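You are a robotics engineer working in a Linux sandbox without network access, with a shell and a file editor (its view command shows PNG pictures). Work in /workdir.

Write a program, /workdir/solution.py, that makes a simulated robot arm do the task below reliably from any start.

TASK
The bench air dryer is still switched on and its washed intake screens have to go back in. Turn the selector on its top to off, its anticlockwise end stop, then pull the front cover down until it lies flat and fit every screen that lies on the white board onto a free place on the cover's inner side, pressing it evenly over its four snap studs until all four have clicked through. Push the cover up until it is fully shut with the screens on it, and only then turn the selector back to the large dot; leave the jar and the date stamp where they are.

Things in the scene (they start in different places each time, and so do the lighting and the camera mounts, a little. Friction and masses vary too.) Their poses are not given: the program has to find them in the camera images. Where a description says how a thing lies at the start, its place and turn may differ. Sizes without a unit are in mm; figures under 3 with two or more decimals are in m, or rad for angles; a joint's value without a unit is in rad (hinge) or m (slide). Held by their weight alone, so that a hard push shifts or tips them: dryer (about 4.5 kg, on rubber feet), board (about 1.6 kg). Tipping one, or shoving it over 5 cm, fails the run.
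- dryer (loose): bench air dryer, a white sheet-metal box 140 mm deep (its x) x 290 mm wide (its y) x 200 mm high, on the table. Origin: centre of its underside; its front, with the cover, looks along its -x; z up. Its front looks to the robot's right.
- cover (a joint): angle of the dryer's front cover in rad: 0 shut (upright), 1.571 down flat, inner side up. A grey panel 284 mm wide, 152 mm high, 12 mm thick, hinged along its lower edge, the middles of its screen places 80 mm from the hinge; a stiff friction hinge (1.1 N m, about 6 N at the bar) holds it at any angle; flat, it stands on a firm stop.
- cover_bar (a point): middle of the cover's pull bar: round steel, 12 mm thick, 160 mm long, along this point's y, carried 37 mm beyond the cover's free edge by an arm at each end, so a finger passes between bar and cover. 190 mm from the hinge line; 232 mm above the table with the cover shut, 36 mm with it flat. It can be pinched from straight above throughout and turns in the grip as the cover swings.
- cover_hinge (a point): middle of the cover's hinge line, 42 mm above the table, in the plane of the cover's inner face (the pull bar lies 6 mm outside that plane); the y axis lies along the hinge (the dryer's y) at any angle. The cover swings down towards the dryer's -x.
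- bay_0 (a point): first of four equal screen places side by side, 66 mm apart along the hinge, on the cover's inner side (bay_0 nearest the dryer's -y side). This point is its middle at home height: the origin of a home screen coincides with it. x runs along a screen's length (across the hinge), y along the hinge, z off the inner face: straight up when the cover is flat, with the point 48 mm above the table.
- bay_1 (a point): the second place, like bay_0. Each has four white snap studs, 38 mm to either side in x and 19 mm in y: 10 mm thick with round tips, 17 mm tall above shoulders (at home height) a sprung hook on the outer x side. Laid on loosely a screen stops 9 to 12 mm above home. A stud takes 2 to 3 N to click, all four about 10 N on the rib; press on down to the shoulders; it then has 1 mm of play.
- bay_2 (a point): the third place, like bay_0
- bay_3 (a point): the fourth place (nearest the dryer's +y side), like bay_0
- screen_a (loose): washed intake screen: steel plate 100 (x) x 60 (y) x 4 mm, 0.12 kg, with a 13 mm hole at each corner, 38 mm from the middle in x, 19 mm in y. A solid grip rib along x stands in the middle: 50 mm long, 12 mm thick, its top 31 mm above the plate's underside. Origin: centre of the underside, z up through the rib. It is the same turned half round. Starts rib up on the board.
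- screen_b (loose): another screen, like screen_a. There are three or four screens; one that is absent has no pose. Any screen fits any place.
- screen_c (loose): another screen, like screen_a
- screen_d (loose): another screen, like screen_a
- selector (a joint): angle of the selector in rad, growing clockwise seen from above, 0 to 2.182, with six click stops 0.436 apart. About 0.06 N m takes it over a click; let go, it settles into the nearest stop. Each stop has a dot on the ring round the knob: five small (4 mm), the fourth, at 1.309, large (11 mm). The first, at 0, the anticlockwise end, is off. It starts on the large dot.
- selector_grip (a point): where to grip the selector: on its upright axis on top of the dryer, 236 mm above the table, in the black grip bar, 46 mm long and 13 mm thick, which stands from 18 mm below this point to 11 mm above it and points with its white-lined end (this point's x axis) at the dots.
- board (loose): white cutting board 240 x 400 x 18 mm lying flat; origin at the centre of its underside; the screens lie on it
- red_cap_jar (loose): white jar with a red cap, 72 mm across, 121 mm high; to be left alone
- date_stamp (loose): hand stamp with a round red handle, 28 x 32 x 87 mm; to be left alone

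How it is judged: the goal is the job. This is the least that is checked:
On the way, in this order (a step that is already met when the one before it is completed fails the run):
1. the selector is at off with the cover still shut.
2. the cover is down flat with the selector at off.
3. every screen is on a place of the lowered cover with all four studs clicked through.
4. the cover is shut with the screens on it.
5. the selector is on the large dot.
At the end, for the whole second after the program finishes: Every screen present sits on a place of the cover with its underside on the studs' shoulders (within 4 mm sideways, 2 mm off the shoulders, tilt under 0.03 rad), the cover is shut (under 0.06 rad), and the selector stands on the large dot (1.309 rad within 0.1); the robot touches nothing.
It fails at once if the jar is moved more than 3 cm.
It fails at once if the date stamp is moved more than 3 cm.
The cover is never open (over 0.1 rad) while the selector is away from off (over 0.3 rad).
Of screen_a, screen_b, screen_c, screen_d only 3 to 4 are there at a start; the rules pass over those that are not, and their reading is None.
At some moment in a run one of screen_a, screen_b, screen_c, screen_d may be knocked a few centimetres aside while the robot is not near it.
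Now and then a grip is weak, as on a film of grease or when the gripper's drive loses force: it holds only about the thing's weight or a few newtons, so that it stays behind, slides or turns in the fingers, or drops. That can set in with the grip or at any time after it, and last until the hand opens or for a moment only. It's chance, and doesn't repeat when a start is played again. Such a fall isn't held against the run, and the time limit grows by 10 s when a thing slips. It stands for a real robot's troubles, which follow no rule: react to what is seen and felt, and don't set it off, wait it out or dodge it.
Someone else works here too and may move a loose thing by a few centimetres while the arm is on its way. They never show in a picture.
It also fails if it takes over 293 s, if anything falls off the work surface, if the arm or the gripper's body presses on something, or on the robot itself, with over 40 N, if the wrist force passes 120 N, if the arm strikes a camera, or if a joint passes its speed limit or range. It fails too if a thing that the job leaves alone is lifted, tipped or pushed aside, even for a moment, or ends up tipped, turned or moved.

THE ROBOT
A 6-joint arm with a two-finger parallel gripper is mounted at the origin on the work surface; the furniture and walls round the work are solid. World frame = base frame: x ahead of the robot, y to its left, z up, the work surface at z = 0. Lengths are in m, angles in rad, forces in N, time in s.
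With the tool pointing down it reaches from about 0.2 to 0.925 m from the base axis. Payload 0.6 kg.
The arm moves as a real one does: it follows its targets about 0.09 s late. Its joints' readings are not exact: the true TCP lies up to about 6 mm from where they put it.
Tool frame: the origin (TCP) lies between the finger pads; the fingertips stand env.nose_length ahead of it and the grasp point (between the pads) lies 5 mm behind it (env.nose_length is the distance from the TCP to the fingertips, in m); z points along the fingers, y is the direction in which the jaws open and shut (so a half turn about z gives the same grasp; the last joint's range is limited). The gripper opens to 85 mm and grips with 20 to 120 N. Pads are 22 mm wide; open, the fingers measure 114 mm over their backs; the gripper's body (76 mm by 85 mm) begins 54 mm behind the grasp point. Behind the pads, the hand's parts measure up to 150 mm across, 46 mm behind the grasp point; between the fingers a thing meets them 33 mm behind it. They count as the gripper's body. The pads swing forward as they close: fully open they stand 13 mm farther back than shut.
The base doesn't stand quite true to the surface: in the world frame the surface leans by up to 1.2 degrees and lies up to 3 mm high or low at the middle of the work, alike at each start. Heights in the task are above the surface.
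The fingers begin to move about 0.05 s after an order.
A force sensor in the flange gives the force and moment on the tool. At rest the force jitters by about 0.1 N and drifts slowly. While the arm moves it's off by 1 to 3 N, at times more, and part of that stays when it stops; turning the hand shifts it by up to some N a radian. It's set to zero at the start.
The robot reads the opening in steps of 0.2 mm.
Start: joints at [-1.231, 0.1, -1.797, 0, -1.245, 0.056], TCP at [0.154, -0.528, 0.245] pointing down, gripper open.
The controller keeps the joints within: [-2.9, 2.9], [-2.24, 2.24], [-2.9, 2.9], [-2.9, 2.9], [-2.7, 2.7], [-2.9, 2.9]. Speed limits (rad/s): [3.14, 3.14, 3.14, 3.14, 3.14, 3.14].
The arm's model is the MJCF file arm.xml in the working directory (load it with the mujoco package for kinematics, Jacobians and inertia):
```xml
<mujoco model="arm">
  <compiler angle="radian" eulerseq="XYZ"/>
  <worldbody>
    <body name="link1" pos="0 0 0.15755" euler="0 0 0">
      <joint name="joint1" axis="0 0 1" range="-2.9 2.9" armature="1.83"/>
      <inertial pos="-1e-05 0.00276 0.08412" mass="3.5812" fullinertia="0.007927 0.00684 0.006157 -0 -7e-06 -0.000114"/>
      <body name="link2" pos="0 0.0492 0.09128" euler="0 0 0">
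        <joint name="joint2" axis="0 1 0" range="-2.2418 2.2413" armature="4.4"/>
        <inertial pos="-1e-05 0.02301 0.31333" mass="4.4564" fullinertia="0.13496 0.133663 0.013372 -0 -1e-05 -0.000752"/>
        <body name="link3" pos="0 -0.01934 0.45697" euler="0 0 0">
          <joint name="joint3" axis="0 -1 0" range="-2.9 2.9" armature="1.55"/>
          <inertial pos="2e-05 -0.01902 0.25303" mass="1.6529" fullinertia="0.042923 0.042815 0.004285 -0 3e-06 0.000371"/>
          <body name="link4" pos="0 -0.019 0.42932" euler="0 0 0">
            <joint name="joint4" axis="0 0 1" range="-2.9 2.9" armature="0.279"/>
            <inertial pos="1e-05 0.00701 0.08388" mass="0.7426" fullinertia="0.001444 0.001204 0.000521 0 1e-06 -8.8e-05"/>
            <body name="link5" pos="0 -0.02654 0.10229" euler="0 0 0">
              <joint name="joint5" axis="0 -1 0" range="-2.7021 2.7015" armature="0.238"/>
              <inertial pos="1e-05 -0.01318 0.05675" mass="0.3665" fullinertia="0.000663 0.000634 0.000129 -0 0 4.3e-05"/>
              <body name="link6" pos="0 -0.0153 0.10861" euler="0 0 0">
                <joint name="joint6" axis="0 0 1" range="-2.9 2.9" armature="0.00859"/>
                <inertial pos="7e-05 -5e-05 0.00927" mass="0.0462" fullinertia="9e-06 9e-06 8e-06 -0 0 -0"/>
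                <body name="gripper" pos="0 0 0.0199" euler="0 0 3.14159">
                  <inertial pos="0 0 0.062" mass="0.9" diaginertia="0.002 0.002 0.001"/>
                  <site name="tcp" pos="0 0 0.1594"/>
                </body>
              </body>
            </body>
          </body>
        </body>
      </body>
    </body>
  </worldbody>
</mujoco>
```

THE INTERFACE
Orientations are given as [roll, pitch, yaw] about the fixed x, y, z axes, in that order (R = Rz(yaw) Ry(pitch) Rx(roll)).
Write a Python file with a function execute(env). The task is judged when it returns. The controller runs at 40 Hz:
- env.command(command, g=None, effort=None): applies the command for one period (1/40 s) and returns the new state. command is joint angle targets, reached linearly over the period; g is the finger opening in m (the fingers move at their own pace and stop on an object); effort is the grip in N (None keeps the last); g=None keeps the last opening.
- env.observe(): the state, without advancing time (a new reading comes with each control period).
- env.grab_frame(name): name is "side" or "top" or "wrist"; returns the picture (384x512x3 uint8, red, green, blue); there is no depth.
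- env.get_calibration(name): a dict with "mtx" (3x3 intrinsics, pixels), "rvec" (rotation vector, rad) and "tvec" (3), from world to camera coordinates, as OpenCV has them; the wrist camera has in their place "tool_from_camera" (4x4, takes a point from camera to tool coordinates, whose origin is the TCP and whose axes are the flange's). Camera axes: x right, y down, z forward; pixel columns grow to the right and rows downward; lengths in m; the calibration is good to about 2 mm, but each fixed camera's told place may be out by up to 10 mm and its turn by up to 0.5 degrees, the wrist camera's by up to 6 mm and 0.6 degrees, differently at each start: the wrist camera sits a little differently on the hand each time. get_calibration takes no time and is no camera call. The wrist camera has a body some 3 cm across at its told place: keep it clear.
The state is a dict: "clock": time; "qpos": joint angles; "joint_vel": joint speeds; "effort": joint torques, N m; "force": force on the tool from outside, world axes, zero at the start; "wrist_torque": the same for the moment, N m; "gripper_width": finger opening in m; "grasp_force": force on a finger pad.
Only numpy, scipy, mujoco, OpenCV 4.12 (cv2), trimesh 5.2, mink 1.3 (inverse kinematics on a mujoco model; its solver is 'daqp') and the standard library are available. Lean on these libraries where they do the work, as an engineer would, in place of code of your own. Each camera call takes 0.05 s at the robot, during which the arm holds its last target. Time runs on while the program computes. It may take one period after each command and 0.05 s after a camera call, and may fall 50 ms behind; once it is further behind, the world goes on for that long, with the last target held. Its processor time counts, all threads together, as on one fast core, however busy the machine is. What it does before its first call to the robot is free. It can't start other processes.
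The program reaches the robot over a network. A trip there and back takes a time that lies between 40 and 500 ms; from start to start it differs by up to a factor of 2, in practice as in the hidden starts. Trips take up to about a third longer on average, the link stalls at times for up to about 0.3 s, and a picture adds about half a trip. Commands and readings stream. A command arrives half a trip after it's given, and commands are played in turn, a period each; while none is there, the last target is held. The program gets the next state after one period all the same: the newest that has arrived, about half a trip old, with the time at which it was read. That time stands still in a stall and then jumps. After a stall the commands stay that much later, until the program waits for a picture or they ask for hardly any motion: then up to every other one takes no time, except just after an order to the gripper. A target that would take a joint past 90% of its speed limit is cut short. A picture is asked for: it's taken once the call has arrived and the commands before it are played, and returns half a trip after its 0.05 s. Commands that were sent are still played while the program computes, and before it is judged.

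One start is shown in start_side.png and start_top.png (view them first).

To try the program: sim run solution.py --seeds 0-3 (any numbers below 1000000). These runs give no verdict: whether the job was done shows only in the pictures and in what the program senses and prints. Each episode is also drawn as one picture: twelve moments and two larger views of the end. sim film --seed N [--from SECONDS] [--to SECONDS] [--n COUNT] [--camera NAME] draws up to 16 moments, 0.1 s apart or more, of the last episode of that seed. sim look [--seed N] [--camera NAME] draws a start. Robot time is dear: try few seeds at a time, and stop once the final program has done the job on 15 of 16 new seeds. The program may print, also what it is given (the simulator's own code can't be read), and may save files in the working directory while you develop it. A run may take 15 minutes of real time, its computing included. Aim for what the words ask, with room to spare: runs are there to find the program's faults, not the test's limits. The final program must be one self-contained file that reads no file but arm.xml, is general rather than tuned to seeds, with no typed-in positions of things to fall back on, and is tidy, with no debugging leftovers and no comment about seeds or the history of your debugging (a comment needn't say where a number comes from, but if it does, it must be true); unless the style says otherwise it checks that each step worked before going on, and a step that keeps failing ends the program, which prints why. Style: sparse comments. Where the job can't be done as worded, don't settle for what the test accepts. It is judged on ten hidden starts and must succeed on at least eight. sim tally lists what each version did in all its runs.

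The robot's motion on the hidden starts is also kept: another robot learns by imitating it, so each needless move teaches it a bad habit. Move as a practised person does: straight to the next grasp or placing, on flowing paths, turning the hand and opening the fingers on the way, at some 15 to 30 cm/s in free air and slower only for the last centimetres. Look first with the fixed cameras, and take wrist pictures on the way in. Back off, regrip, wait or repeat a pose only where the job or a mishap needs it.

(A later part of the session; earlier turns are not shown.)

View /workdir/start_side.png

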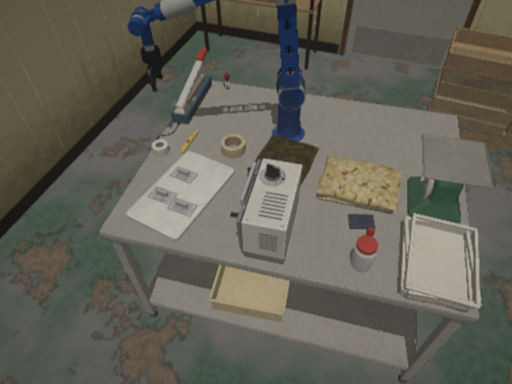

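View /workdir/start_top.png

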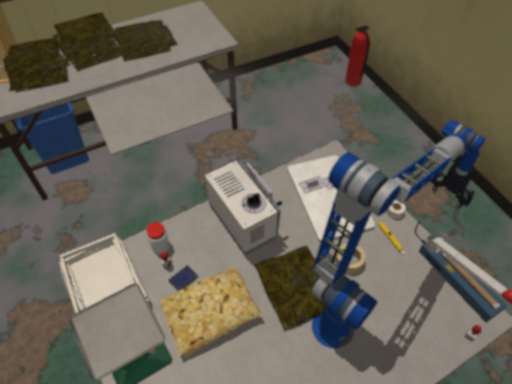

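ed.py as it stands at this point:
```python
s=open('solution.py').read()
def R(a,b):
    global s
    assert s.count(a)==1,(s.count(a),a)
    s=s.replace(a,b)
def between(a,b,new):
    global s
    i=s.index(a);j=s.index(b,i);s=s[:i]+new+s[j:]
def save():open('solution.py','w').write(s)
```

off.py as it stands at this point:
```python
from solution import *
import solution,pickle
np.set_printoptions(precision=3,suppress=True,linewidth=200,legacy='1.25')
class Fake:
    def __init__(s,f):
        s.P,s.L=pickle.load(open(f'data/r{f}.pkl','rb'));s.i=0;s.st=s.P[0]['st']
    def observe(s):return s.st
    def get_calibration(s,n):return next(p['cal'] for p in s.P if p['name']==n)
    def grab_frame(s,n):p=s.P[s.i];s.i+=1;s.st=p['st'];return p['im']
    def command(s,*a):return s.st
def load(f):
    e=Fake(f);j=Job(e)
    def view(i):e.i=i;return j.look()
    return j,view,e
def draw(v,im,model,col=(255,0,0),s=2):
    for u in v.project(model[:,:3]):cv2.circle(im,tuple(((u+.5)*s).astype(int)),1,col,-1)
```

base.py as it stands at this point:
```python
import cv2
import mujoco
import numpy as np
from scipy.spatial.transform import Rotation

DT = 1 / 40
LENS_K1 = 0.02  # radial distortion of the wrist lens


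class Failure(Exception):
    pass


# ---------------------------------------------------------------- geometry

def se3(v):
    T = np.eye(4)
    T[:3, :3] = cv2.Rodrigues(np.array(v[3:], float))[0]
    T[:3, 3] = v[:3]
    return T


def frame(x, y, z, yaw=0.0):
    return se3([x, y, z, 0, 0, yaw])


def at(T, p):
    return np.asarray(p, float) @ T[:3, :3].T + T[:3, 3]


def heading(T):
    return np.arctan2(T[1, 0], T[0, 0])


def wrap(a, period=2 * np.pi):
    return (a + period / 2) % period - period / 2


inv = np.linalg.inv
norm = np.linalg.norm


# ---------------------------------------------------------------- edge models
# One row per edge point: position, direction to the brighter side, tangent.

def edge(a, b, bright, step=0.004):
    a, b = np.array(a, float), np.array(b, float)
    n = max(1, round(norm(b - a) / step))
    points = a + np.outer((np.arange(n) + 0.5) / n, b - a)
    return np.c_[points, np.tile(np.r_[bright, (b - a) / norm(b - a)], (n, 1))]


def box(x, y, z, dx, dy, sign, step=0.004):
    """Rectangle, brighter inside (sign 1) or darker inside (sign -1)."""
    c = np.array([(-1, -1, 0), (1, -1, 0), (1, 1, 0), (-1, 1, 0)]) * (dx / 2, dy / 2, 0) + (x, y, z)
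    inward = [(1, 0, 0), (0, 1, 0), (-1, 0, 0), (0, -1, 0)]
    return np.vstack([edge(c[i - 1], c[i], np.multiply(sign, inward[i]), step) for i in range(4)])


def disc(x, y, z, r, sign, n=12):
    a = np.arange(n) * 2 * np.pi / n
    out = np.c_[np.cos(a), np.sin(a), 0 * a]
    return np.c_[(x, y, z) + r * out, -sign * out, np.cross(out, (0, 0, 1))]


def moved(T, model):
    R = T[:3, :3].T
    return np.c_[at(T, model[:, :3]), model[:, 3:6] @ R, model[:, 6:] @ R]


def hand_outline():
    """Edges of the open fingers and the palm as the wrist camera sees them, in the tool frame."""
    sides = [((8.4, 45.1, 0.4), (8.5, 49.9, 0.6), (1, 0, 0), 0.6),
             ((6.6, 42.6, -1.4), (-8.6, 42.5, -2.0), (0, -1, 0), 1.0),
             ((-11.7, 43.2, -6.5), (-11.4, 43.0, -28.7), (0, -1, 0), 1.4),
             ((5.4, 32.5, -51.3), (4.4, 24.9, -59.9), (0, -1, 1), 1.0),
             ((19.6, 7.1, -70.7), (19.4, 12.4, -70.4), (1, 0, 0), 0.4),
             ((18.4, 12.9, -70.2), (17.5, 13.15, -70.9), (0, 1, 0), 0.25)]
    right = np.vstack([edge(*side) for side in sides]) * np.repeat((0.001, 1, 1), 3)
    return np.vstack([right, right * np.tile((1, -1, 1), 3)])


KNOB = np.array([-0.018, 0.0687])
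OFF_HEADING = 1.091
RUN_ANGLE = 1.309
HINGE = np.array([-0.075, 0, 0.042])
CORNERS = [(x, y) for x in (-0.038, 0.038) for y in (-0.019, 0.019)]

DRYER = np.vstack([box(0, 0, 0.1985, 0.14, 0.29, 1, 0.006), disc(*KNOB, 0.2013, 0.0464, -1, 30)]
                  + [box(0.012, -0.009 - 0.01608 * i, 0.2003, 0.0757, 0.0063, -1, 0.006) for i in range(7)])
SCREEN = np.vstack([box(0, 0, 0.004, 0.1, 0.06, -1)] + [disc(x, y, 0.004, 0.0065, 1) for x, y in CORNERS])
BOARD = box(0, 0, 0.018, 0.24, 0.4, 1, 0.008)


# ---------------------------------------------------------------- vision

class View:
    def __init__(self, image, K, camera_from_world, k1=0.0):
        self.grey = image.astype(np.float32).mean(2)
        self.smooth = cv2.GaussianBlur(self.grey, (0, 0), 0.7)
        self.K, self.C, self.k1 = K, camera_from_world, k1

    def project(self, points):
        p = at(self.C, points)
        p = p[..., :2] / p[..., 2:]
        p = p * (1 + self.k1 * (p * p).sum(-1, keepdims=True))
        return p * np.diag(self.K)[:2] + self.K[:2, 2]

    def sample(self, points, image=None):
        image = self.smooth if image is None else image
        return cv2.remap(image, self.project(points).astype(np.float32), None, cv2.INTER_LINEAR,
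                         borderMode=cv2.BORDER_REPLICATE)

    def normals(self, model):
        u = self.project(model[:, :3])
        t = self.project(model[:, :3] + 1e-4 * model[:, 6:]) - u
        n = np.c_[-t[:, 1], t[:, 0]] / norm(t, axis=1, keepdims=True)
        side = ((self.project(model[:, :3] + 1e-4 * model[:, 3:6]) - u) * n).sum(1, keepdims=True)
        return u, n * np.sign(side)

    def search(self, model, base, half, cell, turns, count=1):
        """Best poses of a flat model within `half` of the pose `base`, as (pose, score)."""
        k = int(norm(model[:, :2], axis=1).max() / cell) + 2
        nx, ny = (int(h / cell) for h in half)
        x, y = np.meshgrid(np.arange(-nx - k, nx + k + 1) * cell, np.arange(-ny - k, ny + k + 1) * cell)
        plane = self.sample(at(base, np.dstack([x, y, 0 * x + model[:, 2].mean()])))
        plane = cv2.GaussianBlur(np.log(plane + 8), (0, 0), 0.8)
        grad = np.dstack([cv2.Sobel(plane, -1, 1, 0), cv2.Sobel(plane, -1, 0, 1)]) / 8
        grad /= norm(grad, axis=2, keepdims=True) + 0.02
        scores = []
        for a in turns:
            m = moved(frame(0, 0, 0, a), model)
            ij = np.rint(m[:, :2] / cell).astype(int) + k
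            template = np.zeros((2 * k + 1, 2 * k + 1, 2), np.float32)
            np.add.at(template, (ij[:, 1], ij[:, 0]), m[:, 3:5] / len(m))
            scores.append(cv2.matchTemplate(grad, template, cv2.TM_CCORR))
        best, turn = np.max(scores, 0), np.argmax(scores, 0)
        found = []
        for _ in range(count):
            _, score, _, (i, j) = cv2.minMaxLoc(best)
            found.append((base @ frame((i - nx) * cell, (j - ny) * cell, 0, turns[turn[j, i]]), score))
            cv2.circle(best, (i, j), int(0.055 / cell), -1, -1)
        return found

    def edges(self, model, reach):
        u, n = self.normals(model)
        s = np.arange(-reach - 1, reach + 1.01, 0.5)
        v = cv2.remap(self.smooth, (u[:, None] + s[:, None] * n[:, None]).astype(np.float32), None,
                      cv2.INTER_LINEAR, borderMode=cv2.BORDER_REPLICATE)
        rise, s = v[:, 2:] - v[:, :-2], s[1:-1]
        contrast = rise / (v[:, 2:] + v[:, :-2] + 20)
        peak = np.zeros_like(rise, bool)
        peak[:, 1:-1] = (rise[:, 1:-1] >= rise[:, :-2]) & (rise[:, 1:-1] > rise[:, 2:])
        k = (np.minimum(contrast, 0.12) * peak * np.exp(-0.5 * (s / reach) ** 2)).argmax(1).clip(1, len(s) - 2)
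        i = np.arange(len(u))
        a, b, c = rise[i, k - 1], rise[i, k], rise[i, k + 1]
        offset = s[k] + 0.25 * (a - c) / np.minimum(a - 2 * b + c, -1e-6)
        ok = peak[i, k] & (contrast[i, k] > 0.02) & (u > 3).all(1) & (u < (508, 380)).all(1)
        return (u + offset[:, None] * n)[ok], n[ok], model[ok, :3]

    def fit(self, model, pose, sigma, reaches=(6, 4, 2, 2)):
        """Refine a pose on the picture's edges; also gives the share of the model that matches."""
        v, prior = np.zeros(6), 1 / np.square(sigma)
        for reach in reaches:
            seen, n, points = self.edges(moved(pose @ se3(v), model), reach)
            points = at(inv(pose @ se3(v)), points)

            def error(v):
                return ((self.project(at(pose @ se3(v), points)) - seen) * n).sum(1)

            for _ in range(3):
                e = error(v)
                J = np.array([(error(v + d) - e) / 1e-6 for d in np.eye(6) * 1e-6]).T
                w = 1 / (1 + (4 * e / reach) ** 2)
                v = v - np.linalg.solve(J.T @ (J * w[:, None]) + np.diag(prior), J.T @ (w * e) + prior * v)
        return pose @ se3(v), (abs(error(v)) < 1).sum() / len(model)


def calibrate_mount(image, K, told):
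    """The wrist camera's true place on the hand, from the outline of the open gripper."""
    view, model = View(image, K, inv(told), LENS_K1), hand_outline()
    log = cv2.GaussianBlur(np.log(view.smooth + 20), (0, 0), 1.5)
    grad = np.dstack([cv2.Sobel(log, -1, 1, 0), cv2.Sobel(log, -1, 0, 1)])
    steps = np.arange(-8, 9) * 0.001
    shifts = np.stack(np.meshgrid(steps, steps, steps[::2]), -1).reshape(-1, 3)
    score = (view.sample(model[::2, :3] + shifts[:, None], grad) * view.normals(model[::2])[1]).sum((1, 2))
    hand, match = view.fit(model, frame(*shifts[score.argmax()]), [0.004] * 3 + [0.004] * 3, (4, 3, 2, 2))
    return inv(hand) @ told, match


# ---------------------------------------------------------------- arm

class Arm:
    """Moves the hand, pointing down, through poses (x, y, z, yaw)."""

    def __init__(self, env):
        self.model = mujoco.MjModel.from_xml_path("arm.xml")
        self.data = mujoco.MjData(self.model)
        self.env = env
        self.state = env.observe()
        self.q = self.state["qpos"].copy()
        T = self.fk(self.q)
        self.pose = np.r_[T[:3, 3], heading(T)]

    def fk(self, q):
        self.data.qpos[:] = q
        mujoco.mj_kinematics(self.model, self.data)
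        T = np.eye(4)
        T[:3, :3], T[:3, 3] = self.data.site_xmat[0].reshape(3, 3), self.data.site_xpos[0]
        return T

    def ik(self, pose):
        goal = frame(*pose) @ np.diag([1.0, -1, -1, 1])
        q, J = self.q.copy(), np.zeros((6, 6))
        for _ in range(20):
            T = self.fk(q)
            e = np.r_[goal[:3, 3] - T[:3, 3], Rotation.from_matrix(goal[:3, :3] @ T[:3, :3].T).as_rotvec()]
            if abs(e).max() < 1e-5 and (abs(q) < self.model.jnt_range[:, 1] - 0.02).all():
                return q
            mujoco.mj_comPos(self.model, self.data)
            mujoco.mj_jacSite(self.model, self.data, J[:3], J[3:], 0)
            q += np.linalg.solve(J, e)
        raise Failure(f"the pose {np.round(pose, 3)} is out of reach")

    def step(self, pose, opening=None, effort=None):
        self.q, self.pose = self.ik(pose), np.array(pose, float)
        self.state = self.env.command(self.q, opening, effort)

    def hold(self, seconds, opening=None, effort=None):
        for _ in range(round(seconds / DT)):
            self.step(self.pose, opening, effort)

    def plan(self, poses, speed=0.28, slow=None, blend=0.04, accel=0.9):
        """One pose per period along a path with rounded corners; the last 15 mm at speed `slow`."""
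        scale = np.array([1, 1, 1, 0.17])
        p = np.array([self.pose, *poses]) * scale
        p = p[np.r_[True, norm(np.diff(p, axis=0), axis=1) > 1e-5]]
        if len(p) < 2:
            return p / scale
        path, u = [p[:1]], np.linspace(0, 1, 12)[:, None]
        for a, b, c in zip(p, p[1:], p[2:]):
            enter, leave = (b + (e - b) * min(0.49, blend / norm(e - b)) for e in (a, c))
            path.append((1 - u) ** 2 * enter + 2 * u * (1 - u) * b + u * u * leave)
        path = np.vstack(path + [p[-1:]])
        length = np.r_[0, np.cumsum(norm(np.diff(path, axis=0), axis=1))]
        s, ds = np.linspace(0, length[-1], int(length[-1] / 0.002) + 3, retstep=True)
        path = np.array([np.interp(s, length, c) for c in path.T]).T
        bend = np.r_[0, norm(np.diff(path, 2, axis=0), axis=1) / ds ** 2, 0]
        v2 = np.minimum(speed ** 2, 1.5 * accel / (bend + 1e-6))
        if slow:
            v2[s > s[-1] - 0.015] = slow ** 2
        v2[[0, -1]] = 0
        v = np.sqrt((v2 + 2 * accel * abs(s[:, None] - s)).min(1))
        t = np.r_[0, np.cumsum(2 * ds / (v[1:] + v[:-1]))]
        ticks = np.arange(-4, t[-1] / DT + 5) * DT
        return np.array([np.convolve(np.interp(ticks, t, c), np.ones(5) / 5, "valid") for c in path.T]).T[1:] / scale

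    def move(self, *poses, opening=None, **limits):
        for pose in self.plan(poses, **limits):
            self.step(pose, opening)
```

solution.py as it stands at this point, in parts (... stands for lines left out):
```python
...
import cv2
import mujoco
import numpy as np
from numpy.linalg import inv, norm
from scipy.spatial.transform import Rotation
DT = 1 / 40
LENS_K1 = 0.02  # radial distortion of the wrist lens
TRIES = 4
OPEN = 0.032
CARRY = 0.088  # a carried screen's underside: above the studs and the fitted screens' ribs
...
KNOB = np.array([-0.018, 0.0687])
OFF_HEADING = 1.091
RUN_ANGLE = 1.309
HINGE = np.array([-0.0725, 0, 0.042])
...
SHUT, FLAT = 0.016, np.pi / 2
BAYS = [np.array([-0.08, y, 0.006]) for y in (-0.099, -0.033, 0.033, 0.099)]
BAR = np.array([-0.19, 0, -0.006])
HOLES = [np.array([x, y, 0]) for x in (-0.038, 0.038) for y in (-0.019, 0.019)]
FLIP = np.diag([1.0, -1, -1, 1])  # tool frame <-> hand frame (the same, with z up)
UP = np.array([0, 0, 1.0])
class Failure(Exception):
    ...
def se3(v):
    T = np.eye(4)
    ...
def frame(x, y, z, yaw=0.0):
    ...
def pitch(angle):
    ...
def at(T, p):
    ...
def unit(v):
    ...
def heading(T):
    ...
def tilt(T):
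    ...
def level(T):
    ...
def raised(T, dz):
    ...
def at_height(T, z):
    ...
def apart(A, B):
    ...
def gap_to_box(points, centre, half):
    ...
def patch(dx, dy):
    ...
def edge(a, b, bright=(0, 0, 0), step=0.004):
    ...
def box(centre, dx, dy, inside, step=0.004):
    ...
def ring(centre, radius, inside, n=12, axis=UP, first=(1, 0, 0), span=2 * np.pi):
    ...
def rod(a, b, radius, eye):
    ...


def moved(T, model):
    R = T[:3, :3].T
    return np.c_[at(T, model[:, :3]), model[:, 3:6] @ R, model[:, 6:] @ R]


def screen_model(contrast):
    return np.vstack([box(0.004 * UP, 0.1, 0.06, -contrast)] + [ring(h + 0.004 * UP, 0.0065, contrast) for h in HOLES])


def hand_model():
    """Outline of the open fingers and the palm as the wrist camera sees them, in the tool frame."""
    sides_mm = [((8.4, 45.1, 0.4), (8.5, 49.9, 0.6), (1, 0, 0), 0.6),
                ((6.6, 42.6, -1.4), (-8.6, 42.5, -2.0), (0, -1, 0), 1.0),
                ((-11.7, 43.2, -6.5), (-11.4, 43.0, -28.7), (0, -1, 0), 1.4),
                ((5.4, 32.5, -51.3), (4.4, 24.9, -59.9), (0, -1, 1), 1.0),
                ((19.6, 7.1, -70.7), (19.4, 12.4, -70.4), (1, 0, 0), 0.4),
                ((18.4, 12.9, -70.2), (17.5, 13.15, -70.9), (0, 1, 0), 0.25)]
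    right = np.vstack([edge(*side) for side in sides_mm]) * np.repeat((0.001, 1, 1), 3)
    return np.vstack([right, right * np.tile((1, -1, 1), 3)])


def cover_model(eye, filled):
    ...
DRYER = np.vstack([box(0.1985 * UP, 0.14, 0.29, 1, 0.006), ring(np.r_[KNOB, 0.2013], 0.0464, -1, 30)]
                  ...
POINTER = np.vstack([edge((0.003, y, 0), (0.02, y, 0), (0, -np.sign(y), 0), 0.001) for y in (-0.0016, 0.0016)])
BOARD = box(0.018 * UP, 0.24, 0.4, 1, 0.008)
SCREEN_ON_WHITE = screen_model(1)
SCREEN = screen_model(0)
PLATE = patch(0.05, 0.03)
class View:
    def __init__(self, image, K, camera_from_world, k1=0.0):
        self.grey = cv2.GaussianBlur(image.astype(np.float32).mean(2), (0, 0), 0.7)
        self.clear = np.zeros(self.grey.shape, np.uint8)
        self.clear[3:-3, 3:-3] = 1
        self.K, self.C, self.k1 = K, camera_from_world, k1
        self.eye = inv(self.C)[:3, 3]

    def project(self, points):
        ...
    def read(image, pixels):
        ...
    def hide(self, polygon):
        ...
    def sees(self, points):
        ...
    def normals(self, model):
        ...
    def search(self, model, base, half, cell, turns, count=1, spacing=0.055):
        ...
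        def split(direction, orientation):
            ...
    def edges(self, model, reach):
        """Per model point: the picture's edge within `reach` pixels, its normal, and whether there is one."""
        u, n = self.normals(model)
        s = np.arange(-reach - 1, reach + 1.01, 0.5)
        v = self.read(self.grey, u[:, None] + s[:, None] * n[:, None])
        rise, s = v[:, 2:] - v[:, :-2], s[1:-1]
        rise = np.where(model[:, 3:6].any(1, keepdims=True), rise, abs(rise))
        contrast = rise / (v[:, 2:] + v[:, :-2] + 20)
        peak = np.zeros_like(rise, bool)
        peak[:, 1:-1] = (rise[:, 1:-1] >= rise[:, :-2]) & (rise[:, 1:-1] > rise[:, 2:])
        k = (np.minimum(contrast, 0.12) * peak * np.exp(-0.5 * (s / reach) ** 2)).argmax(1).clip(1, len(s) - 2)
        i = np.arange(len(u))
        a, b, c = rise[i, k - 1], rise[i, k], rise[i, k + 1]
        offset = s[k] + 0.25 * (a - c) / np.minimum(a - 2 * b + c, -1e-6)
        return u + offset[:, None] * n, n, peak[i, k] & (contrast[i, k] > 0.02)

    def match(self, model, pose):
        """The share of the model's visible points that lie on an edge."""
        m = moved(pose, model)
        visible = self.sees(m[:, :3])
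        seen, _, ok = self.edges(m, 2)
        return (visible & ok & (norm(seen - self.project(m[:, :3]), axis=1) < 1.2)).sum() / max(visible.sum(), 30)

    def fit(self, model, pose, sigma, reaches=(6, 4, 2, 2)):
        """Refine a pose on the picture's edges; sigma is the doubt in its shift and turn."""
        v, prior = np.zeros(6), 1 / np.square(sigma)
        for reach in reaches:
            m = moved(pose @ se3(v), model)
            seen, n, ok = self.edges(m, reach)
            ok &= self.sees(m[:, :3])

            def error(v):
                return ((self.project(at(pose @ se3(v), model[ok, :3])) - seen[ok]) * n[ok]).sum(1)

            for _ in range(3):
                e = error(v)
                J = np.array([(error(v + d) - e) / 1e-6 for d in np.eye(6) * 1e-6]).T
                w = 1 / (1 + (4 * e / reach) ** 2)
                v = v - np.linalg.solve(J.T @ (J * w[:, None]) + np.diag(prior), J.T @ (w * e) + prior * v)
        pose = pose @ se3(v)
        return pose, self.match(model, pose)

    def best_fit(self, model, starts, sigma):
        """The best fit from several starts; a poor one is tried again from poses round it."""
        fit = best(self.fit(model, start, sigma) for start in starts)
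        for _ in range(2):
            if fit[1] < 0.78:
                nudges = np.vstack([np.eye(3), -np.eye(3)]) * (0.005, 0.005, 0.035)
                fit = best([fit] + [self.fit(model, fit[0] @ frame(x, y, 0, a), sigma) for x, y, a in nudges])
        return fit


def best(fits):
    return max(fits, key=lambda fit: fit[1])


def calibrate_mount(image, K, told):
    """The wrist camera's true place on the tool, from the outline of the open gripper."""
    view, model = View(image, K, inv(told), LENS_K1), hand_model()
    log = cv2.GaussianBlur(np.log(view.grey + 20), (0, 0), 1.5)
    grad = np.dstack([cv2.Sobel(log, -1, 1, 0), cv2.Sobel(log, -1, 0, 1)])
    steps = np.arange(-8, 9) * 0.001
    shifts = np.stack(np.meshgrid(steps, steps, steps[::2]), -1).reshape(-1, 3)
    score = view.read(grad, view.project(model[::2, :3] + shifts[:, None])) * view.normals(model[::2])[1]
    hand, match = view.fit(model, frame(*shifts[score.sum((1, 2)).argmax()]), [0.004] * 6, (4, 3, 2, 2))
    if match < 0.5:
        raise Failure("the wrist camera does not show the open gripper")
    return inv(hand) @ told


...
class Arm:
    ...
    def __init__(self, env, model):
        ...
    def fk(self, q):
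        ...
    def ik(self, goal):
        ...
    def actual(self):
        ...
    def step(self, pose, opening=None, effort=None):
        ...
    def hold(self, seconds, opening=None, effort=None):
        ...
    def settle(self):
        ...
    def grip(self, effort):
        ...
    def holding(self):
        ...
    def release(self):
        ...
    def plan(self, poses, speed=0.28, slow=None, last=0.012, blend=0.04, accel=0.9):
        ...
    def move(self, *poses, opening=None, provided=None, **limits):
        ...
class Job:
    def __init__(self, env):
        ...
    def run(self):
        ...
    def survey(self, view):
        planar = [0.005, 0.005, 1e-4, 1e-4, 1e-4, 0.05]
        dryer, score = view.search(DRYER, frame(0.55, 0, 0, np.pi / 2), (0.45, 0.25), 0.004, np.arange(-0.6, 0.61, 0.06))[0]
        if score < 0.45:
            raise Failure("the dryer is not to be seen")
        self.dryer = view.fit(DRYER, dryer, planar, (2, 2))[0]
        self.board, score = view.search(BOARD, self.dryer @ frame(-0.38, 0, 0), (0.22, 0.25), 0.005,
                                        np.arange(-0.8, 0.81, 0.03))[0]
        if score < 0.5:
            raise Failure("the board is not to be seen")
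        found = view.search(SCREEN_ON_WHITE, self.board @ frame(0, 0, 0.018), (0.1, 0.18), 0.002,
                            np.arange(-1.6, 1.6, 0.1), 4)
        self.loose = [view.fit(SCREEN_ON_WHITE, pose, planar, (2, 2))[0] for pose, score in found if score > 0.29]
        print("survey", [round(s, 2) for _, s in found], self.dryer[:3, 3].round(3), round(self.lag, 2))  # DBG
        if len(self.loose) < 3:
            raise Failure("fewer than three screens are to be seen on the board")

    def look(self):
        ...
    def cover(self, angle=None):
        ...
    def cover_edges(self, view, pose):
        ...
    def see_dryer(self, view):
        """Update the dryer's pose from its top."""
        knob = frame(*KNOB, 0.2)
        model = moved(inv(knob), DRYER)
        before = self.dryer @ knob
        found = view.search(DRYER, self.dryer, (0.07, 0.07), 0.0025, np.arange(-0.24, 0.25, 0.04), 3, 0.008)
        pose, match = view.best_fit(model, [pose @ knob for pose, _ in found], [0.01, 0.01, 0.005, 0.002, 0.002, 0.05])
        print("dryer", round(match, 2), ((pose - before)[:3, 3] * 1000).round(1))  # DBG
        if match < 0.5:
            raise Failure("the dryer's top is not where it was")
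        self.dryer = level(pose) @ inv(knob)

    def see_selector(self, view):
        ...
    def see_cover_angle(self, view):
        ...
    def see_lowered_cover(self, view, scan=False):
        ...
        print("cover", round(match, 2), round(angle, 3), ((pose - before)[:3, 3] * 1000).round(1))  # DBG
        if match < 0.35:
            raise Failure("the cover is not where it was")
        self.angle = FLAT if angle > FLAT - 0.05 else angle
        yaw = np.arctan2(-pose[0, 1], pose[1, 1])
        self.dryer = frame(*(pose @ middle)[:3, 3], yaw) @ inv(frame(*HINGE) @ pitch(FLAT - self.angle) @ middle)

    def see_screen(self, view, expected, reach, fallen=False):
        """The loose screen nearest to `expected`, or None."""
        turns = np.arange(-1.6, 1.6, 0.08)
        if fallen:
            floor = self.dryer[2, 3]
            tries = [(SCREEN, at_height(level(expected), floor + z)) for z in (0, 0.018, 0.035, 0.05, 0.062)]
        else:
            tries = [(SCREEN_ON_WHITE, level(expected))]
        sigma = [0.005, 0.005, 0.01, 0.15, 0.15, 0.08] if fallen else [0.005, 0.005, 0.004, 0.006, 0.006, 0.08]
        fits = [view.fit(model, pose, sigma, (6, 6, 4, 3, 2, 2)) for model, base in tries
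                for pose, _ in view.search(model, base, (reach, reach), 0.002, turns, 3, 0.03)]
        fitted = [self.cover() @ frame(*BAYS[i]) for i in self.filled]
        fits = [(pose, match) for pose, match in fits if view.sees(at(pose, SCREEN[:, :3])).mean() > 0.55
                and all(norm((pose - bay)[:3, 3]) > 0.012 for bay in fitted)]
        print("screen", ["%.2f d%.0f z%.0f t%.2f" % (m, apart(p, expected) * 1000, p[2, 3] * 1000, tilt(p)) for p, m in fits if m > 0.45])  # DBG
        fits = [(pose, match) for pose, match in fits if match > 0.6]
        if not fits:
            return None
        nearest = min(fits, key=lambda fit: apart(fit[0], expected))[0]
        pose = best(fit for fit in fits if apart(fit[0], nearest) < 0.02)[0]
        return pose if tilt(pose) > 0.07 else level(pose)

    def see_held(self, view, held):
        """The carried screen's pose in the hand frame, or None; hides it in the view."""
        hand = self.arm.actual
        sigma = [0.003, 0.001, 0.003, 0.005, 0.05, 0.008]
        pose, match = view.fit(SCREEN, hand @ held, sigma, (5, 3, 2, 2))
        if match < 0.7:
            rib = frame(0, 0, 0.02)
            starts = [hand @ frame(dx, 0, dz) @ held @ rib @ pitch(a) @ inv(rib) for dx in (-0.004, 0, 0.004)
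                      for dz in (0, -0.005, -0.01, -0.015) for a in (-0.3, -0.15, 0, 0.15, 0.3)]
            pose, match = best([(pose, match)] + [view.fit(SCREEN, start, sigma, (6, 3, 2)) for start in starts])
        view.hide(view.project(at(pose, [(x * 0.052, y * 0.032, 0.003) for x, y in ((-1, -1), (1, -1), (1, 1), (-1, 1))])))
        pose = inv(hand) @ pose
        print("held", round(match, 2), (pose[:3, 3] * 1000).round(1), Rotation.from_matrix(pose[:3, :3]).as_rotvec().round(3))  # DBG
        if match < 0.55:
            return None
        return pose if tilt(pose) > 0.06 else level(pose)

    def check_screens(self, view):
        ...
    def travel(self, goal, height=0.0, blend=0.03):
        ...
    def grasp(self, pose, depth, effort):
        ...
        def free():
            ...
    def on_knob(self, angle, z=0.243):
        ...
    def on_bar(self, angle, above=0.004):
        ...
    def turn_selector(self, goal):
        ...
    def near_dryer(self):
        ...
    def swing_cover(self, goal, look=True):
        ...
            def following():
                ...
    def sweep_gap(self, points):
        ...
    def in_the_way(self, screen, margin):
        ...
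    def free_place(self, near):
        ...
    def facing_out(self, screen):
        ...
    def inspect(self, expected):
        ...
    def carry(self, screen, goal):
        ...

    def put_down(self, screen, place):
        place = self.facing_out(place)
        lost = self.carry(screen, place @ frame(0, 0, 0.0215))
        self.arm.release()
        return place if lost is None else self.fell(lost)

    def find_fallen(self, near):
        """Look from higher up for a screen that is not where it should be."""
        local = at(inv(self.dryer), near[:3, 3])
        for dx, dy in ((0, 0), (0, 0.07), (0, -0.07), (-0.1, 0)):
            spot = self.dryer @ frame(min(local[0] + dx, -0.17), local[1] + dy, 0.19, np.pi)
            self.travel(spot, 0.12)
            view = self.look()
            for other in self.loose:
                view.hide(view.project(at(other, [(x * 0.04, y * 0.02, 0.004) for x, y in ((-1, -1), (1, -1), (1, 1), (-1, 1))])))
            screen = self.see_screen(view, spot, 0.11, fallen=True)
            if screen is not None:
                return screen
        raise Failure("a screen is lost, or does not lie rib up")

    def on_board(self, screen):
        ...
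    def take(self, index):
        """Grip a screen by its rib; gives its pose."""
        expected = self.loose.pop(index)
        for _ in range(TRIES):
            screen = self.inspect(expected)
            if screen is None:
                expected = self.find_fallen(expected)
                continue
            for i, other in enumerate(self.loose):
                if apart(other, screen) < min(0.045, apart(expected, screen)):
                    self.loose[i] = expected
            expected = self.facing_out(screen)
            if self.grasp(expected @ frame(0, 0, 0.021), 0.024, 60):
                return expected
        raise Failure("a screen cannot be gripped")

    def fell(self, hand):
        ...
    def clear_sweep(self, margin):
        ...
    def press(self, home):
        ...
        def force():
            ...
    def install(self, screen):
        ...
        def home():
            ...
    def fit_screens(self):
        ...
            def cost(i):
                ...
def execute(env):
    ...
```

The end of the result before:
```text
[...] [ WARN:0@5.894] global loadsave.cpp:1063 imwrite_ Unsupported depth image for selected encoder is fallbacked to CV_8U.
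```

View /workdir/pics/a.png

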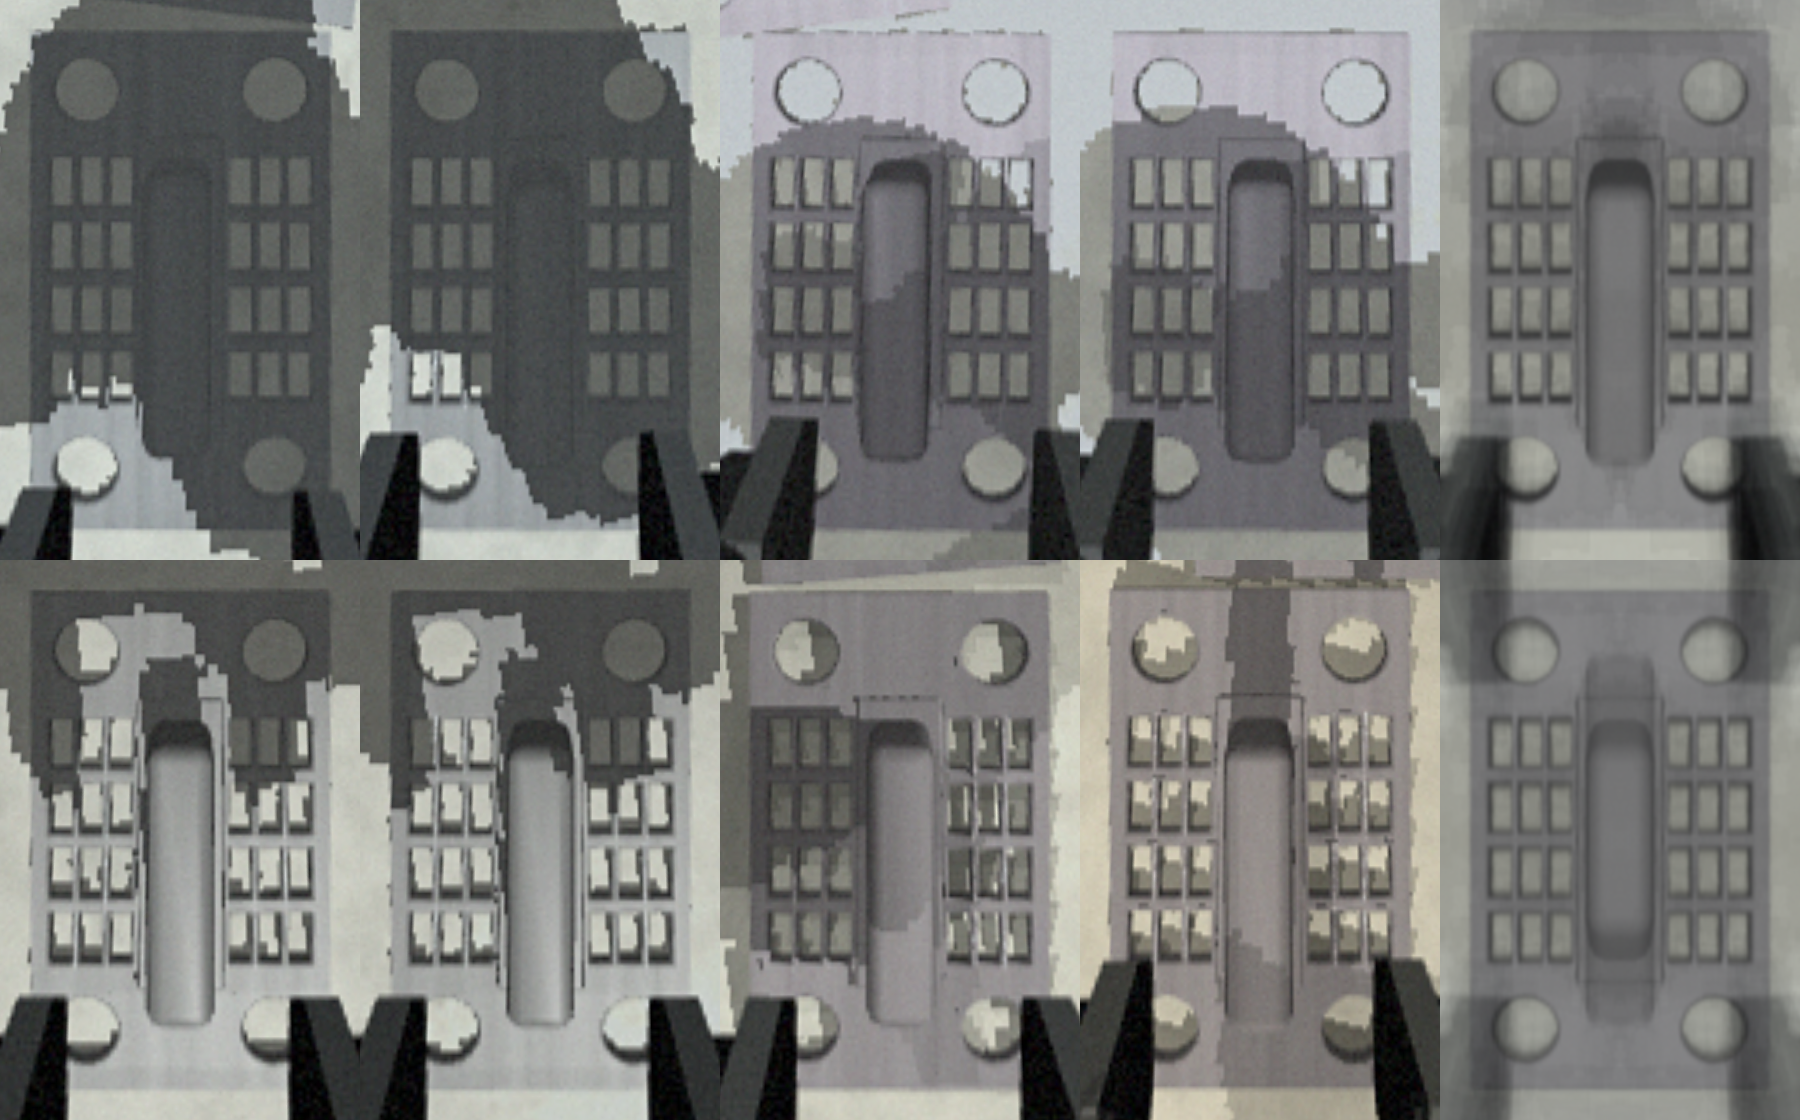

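```bash
cd /workdir; python - <<'E'
from ed import *
# orientation test on edges
R("""        self.clear = np.zeros(""","""        self.slope = np.dstack([cv2.Sobel(self.grey, -1, 1, 0), cv2.Sobel(self.grey, -1, 0, 1)])
        self.clear = np.zeros(""")
R("""        return u + offset[:, None] * n, n, peak[i, k] & (contrast[i, k] > 0.02)""",
"""        seen = u + offset[:, None] * n
        slope = self.read(self.slope, seen[None])[0]
        aligned = abs((slope * n).sum(1)) > 0.88 * norm(slope, axis=1)
        return seen, n, peak[i, k] & (contrast[i, k] > 0.02) & aligned""")
R("""    log = cv2.GaussianBlur(np.log(view.grey + 20), (0, 0), 1.5)
    grad = np.dstack([cv2.Sobel(log, -1, 1, 0), cv2.Sobel(log, -1, 0, 1)])
""","""    grad = cv2.GaussianBlur(view.slope / (view.grey[..., None] + 20), (0, 0), 1.5)
""")
R("""            points = at(inv""","""            points = at(inv""") if 0 else None
between("    def fit(self","def best(fits)",'''    def fit(self, model, pose, sigma, reaches=(6, 4, 2, 2)):
        """Refine a pose on the picture's edges; sigma is the doubt in its shift and turn."""
        v, prior = np.zeros(6), 1 / np.square(sigma)
        for reach in reaches:
            m = moved(pose @ se3(v), model)
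            seen, n, ok = self.edges(m, reach)
            ok &= self.sees(m[:, :3])

            def error(*vs):
                return ((self.project([at(pose @ se3(v), model[ok, :3]) for v in vs]) - seen[ok]) * n[ok]).sum(-1)

            J = (error(*(v + 1e-6 * np.eye(6))) - error(v)).T / 1e-6
            for _ in range(3):
                e = error(v)[0]
                w = 1 / (1 + (4 * e / reach) ** 2)
                v = v - np.linalg.solve(J.T @ (J * w[:, None]) + np.diag(prior), J.T @ (w * e) + prior * v)
        pose = pose @ se3(v)
        return pose, self.match(model, pose)

    def polish(self, model, fit, sigma, nudge, enough=0.8):
        """Fit again from poses `nudge` away while that improves a poor match."""
        steps = np.diag(nudge)[np.flatnonzero(nudge)]
        while 0.4 < fit[1] < enough:
            trial = best(self.fit(model, fit[0] @ se3(step), sigma, (4, 3, 2)) for step in [*steps, *-steps])
            if trial[1] < fit[1] + 0.02:
                break
            fit = trial
        return fit


''')
R("""        pose, match = view.best_fit(model, [pose @ knob for pose, _ in found], [0.01, 0.01, 0.005, 0.002, 0.002, 0.05])
""","""        sigma = [0.01, 0.01, 0.005, 0.002, 0.002, 0.05]
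        fit = best(view.fit(model, pose @ knob, sigma) for pose, _ in found)
        pose, match = view.polish(model, fit, sigma, (0.005, 0.005, 0, 0, 0, 0.035))
""")
between("def screen_model","def hand_model",'''def screen_model(contrast):
    """Outline, holes and mesh of a screen, against a brighter ground (1) or any (0)."""
    parts = [box(0.004 * UP, 0.1, 0.06, -contrast)] + [ring(hole + 0.004 * UP, 0.0065, contrast) for hole in HOLES]
    for sx, sy in ((-1, -1), (-1, 1), (1, -1), (1, 1)):
        parts.append(edge((sx * 0.0245, sy * 0.009, 0.004), (sx * 0.0245, sy * 0.027, 0.004), (-sx * contrast, 0, 0), 0.006))
        parts += [edge((sx * x, sy * 0.0263, 0.004), (sx * (x + 0.009), sy * 0.0263, 0.004), (0, -sy * contrast, 0))
                  for x in (0.002, 0.015)]
    return np.vstack(parts)


''')
between("    def see_screen(","    def see_held",'''    def see_screens(self, view, near, half, fallen=False):
        """The loose screens within `half` of the pose `near`; fallen ones may lie at any height and tilt."""
        floor, turns = self.dryer[2, 3], np.arange(-1.6, 1.6, 0.08)
        count = 6 if max(half) > 0.1 else 3
        flat = [0.005, 0.005, 0.002, 0.004, 0.004, 0.08], (0.003, 0.003, 0, 0, 0, 0.06)
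        free = [0.005, 0.005, 0.01, 0.15, 0.15, 0.08], (0.003, 0.003, 0.008, 0.2, 0.15, 0)
        tries = [(SCREEN_ON_WHITE, 0.018, flat), (SCREEN, 0.018, flat)]
        if fallen:
            tries += [(SCREEN, 0, flat), (SCREEN, 0.015, free), (SCREEN, 0.04, free), (SCREEN, 0.06, free)]
        taken = [self.cover() @ frame(*BAYS[i]) for i in self.filled]
        fits = []
        for model, z, (sigma, nudge) in tries:
            for start, _ in view.search(model, at_height(level(near), floor + z), half, 0.002, turns, count, 0.03):
                if any(apart(start, pose) < 0.02 and match > 0.8 for pose, match in fits):
                    continue
                fit = view.fit(SCREEN, start, sigma, (6, 4, 3, 2))
                if view.sees(at(fit[0], SCREEN[:, :3])).mean() > 0.5:
                    pose, match = view.polish(SCREEN, fit, sigma, nudge)
                    if all(norm((pose - bay)[:3, 3]) > 0.012 for bay in taken):
                        fits.append((pose, match - 0.05 * (sigma is free[0])))
        screens = []
        dbg = []  # DBG
        for pose, match in sorted(fits, key=lambda fit: -fit[1]):
            if all(apart(pose, other) > 0.045 for other in screens):  # DBG
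                dbg.append("%.2f d%.0f z%.0f t%.2f" % (match, apart(pose, near) * 1000, pose[2, 3] * 1000, tilt(pose)))  # DBG
            if match > 0.58 and all(apart(pose, other) > 0.045 for other in screens):
                screens.append(pose if tilt(pose) > 0.07 else level(pose))
        print("screens", dbg[:len(screens) + 2])  # DBG
        return screens

    def see_screen(self, view, near, reach, fallen=False):
        screens = self.see_screens(view, near, (reach, reach), fallen)
        return min(screens, key=lambda screen: apart(screen, near), default=None)

''')
save()
E
cat > t3.py <<'E'
from off import *
import time,io,contextlib
for f in('0503','3485','2480','5124','6957','4901','4822','3030','5415'):
    with contextlib.redirect_stdout(io.StringIO()):j,view,e=load(f)
    for i,p in enumerate(e.P):
        tag=p['tag'].split('/')
        if len(tag)>1 and tag[-2] in('inspect','pick','find_fallen'):
            v=view(i);H=j.arm.actual;j.dryer[2,3]=.002;t=time.process_time();print(f,i,tag[-2][:4],end=' ')
            ff=tag[-2]=='find_fallen'
            j.see_screens(v,H@frame(.015,0,0),(.11,.11) if ff else (.065,.065),(f,i) in(('0503',12),));
            if time.process_time()-t>.3:print('   time',round(time.process_time()-t,2))
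E
sed -i 's/score > 0.29/score > 0.2/' solution.py; OMP_NUM_THREADS=1 OPENBLAS_NUM_THREADS=1 python t3.py
```

```text
0503 2 insp screens ['0.88 d12 z21 t0.00', '0.19 d64 z20 t0.00']
0503 3 find screens ['0.83 d22 z22 t0.00', '0.83 d85 z20 t0.00', '0.40 d123 z20 t0.00', '0.34 d124 z19 t0.00']
   time 0.46
0503 4 insp screens ['0.89 d18 z22 t0.00', '0.35 d61 z21 t0.00', '0.26 d52 z20 t0.00']
0503 8 insp screens ['0.85 d14 z22 t0.00', '0.27 d55 z18 t0.00', '0.27 d68 z24 t0.00']
0503 9 find screens ['0.81 d24 z22 t0.00', '0.76 d85 z20 t0.00', '0.69 d121 z18 t0.00']
   time 0.77
0503 10 insp screens ['0.88 d18 z21 t0.00', '0.33 d44 z20 t0.00', '0.32 d57 z19 t0.00']
0503 12 insp screens ['0.86 d10 z63 t0.38', '0.26 d65 z4 t0.00', '0.24 d47 z19 t0.16']
   time 0.78
0503 14 insp screens ['0.91 d10 z21 t0.00', '0.70 d67 z22 t0.00', '0.20 d55 z21 t0.00']
   time 0.36
0503 16 insp screens ['0.87 d11 z21 t0.00', '0.75 d53 z23 t0.00', '0.26 d70 z20 t0.00']
   time 0.35
0503 17 find screens ['0.83 d16 z21 t0.00', '0.76 d53 z23 t0.00', '0.28 d91 z20 t0.00', '0.21 d91 z20 t0.00']
   time 0.67
0503 18 insp screens ['0.81 d16 z20 t0.00', '0.72 d65 z21 t0.00', '0.23 d60 z19 t0.00', '0.22 d36 z18 t0.00']
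   time 0.38
3485 6 insp screens ['0.87 d5 z21 t0.00', '0.28 d42 z22 t0.00', '0.28 d64 z22 t0.00']
3485 7 find screens ['0.92 d20 z21 t0.00', '0.78 d83 z22 t0.00', '0.33 d27 z22 t0.00', '0.29 d133 z20 t0.00']
   time 0.65
3485 8 insp screens ['0.83 d1 z21 t0.00', '0.24 d62 z18 t0.00']
3485 9 find screens ['0.87 d15 z21 t0.00', '0.81 d88 z21 t0.00', '0.41 d104 z19 t0.00', '0.29 d83 z20 t0.00']
   time 0.54
3485 10 insp screens ['0.85 d1 z21 t0.00', '0.29 d62 z18 t0.00']
3485 11 find screens ['0.90 d15 z21 t0.00', '0.77 d88 z22 t0.00', '0.31 d83 z20 t0.00', '0.27 d128 z20 t0.00']
   time 0.54
3485 12 insp screens ['0.88 d1 z21 t0.00', '0.31 d63 z20 t0.00']
3485 13 find screens ['0.89 d15 z21 t0.00', '0.78 d89 z21 t0.00', '0.46 d108 z18 t0.00', '0.29 d83 z20 t0.00']
   time 0.6
2480 5 insp screens ['0.91 d20 z21 t0.00', '0.24 d53 z18 t0.00', '0.21 d71 z20 t0.00']
2480 6 find screens ['0.85 d108 z20 t0.00', '0.85 d6 z22 t0.00', '0.22 d69 z20 t0.00', '0.18 d67 z20 t0.00']
   time 0.61
2480 7 insp screens ['0.91 d1 z22 t0.00', '0.26 d54 z15 t0.00', '0.17 d74 z20 t0.00']
   time 0.34
2480 8 find screens ['0.88 d15 z23 t0.00', '0.87 d87 z21 t0.00', '0.23 d80 z20 t0.00', '0.21 d63 z22 t0.00']
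   time 0.48
2480 9 insp screens ['0.90 d1 z22 t0.00', '0.26 d66 z19 t0.00', '0.17 d74 z21 t0.00']
2480 10 find screens ['0.89 d15 z23 t0.00', '0.83 d88 z20 t0.00', '0.24 d80 z19 t0.00', '0.20 d67 z20 t0.00']
   time 0.61
2480 11 insp screens ['0.91 d14 z22 t0.00', '0.42 d63 z21 t0.00', '0.21 d54 z20 t0.00']
   time 0.38
5124 5 insp screens ['0.68 d18 z20 t0.00', '0.35 d38 z21 t0.00', '0.17 d65 z18 t0.00']
   time 0.4
5124 9 insp screens ['0.79 d3 z22 t0.00']
   time 0.41
5124 11 insp screens ['0.79 d1 z21 t0.00', '0.20 d62 z22 t0.00', '0.12 d68 z18 t0.00']
   time 0.4
5124 13 insp screens ['0.78 d2 z22 t0.00', '0.10 d62 z22 t0.00']
6957 2 insp screens ['0.89 d12 z20 t0.00', '0.15 d56 z23 t0.00']
6957 3 insp screens ['0.90 d2 z21 t0.00', '0.17 d62 z21 t0.00', '0.13 d64 z23 t0.00']
6957 7 insp screens ['0.90 d1 z21 t0.00', '0.27 d66 z19 t0.00', '0.24 d48 z22 t0.00']
6957 9 insp screens ['0.90 d4 z20 t0.00', '0.16 d60 z22 t0.00']
6957 11 insp screens ['0.91 d0 z21 t0.00', '0.18 d66 z20 t0.00']
4901 2 insp screens ['0.83 d5 z20 t0.00', '0.12 d60 z20 t0.00']
4901 6 insp screens ['0.82 d1 z21 t0.00', '0.24 d64 z22 t0.00', '0.19 d60 z19 t0.00']
4901 8 insp screens ['0.75 d4 z20 t0.00', '0.29 d62 z21 t0.00', '0.22 d58 z18 t0.00']
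   time 0.36
4901 10 insp screens ['0.84 d1 z21 t0.00', '0.29 d47 z21 t0.00', '0.15 d62 z20 t0.00']
4822 5 insp screens ['0.83 d7 z21 t0.00', '0.26 d60 z19 t0.00']
4822 7 insp screens ['0.83 d1 z21 t0.00', '0.24 d48 z21 t0.00', '0.22 d63 z25 t0.00']
4822 9 insp screens ['0.33 d60 z20 t0.00', '0.29 d54 z20 t0.00']
4822 10 find screens ['0.80 d86 z22 t0.00', '0.23 d95 z20 t0.00', '0.22 d95 z20 t0.00']
   time 0.46
4822 11 insp screens ['0.83 d1 z21 t0.00']
3030 5 insp screens ['0.80 d6 z21 t0.00', '0.16 d55 z20 t0.00']
   time 0.33
3030 7 insp screens ['0.80 d0 z21 t0.00', '0.32 d47 z21 t0.00', '0.26 d65 z18 t0.00']
3030 9 insp screens ['0.84 d3 z21 t0.00', '0.18 d56 z21 t0.00']
5415 6 pick screens ['0.90 d31 z21 t0.00']
5415 7 pick screens ['0.86 d0 z21 t0.00', '0.33 d63 z21 t0.00', '0.17 d84 z20 t0.00']
5415 11 pick screens ['0.91 d33 z21 t0.00', '0.28 d46 z21 t0.00', '0.23 d65 z21 t0.00']
5415 12 pick screens ['0.88 d0 z22 t0.00', '0.24 d60 z22 t0.00', '0.17 d62 z20 t0.00']
5415 14 pick screens ['0.80 d32 z21 t0.00', '0.23 d83 z22 t0.00', '0.12 d79 z21 t0.00']
5415 15 pick screens ['0.84 d1 z22 t0.00', '0.24 d67 z20 t0.00', '0.14 d51 z20 t0.00']
```

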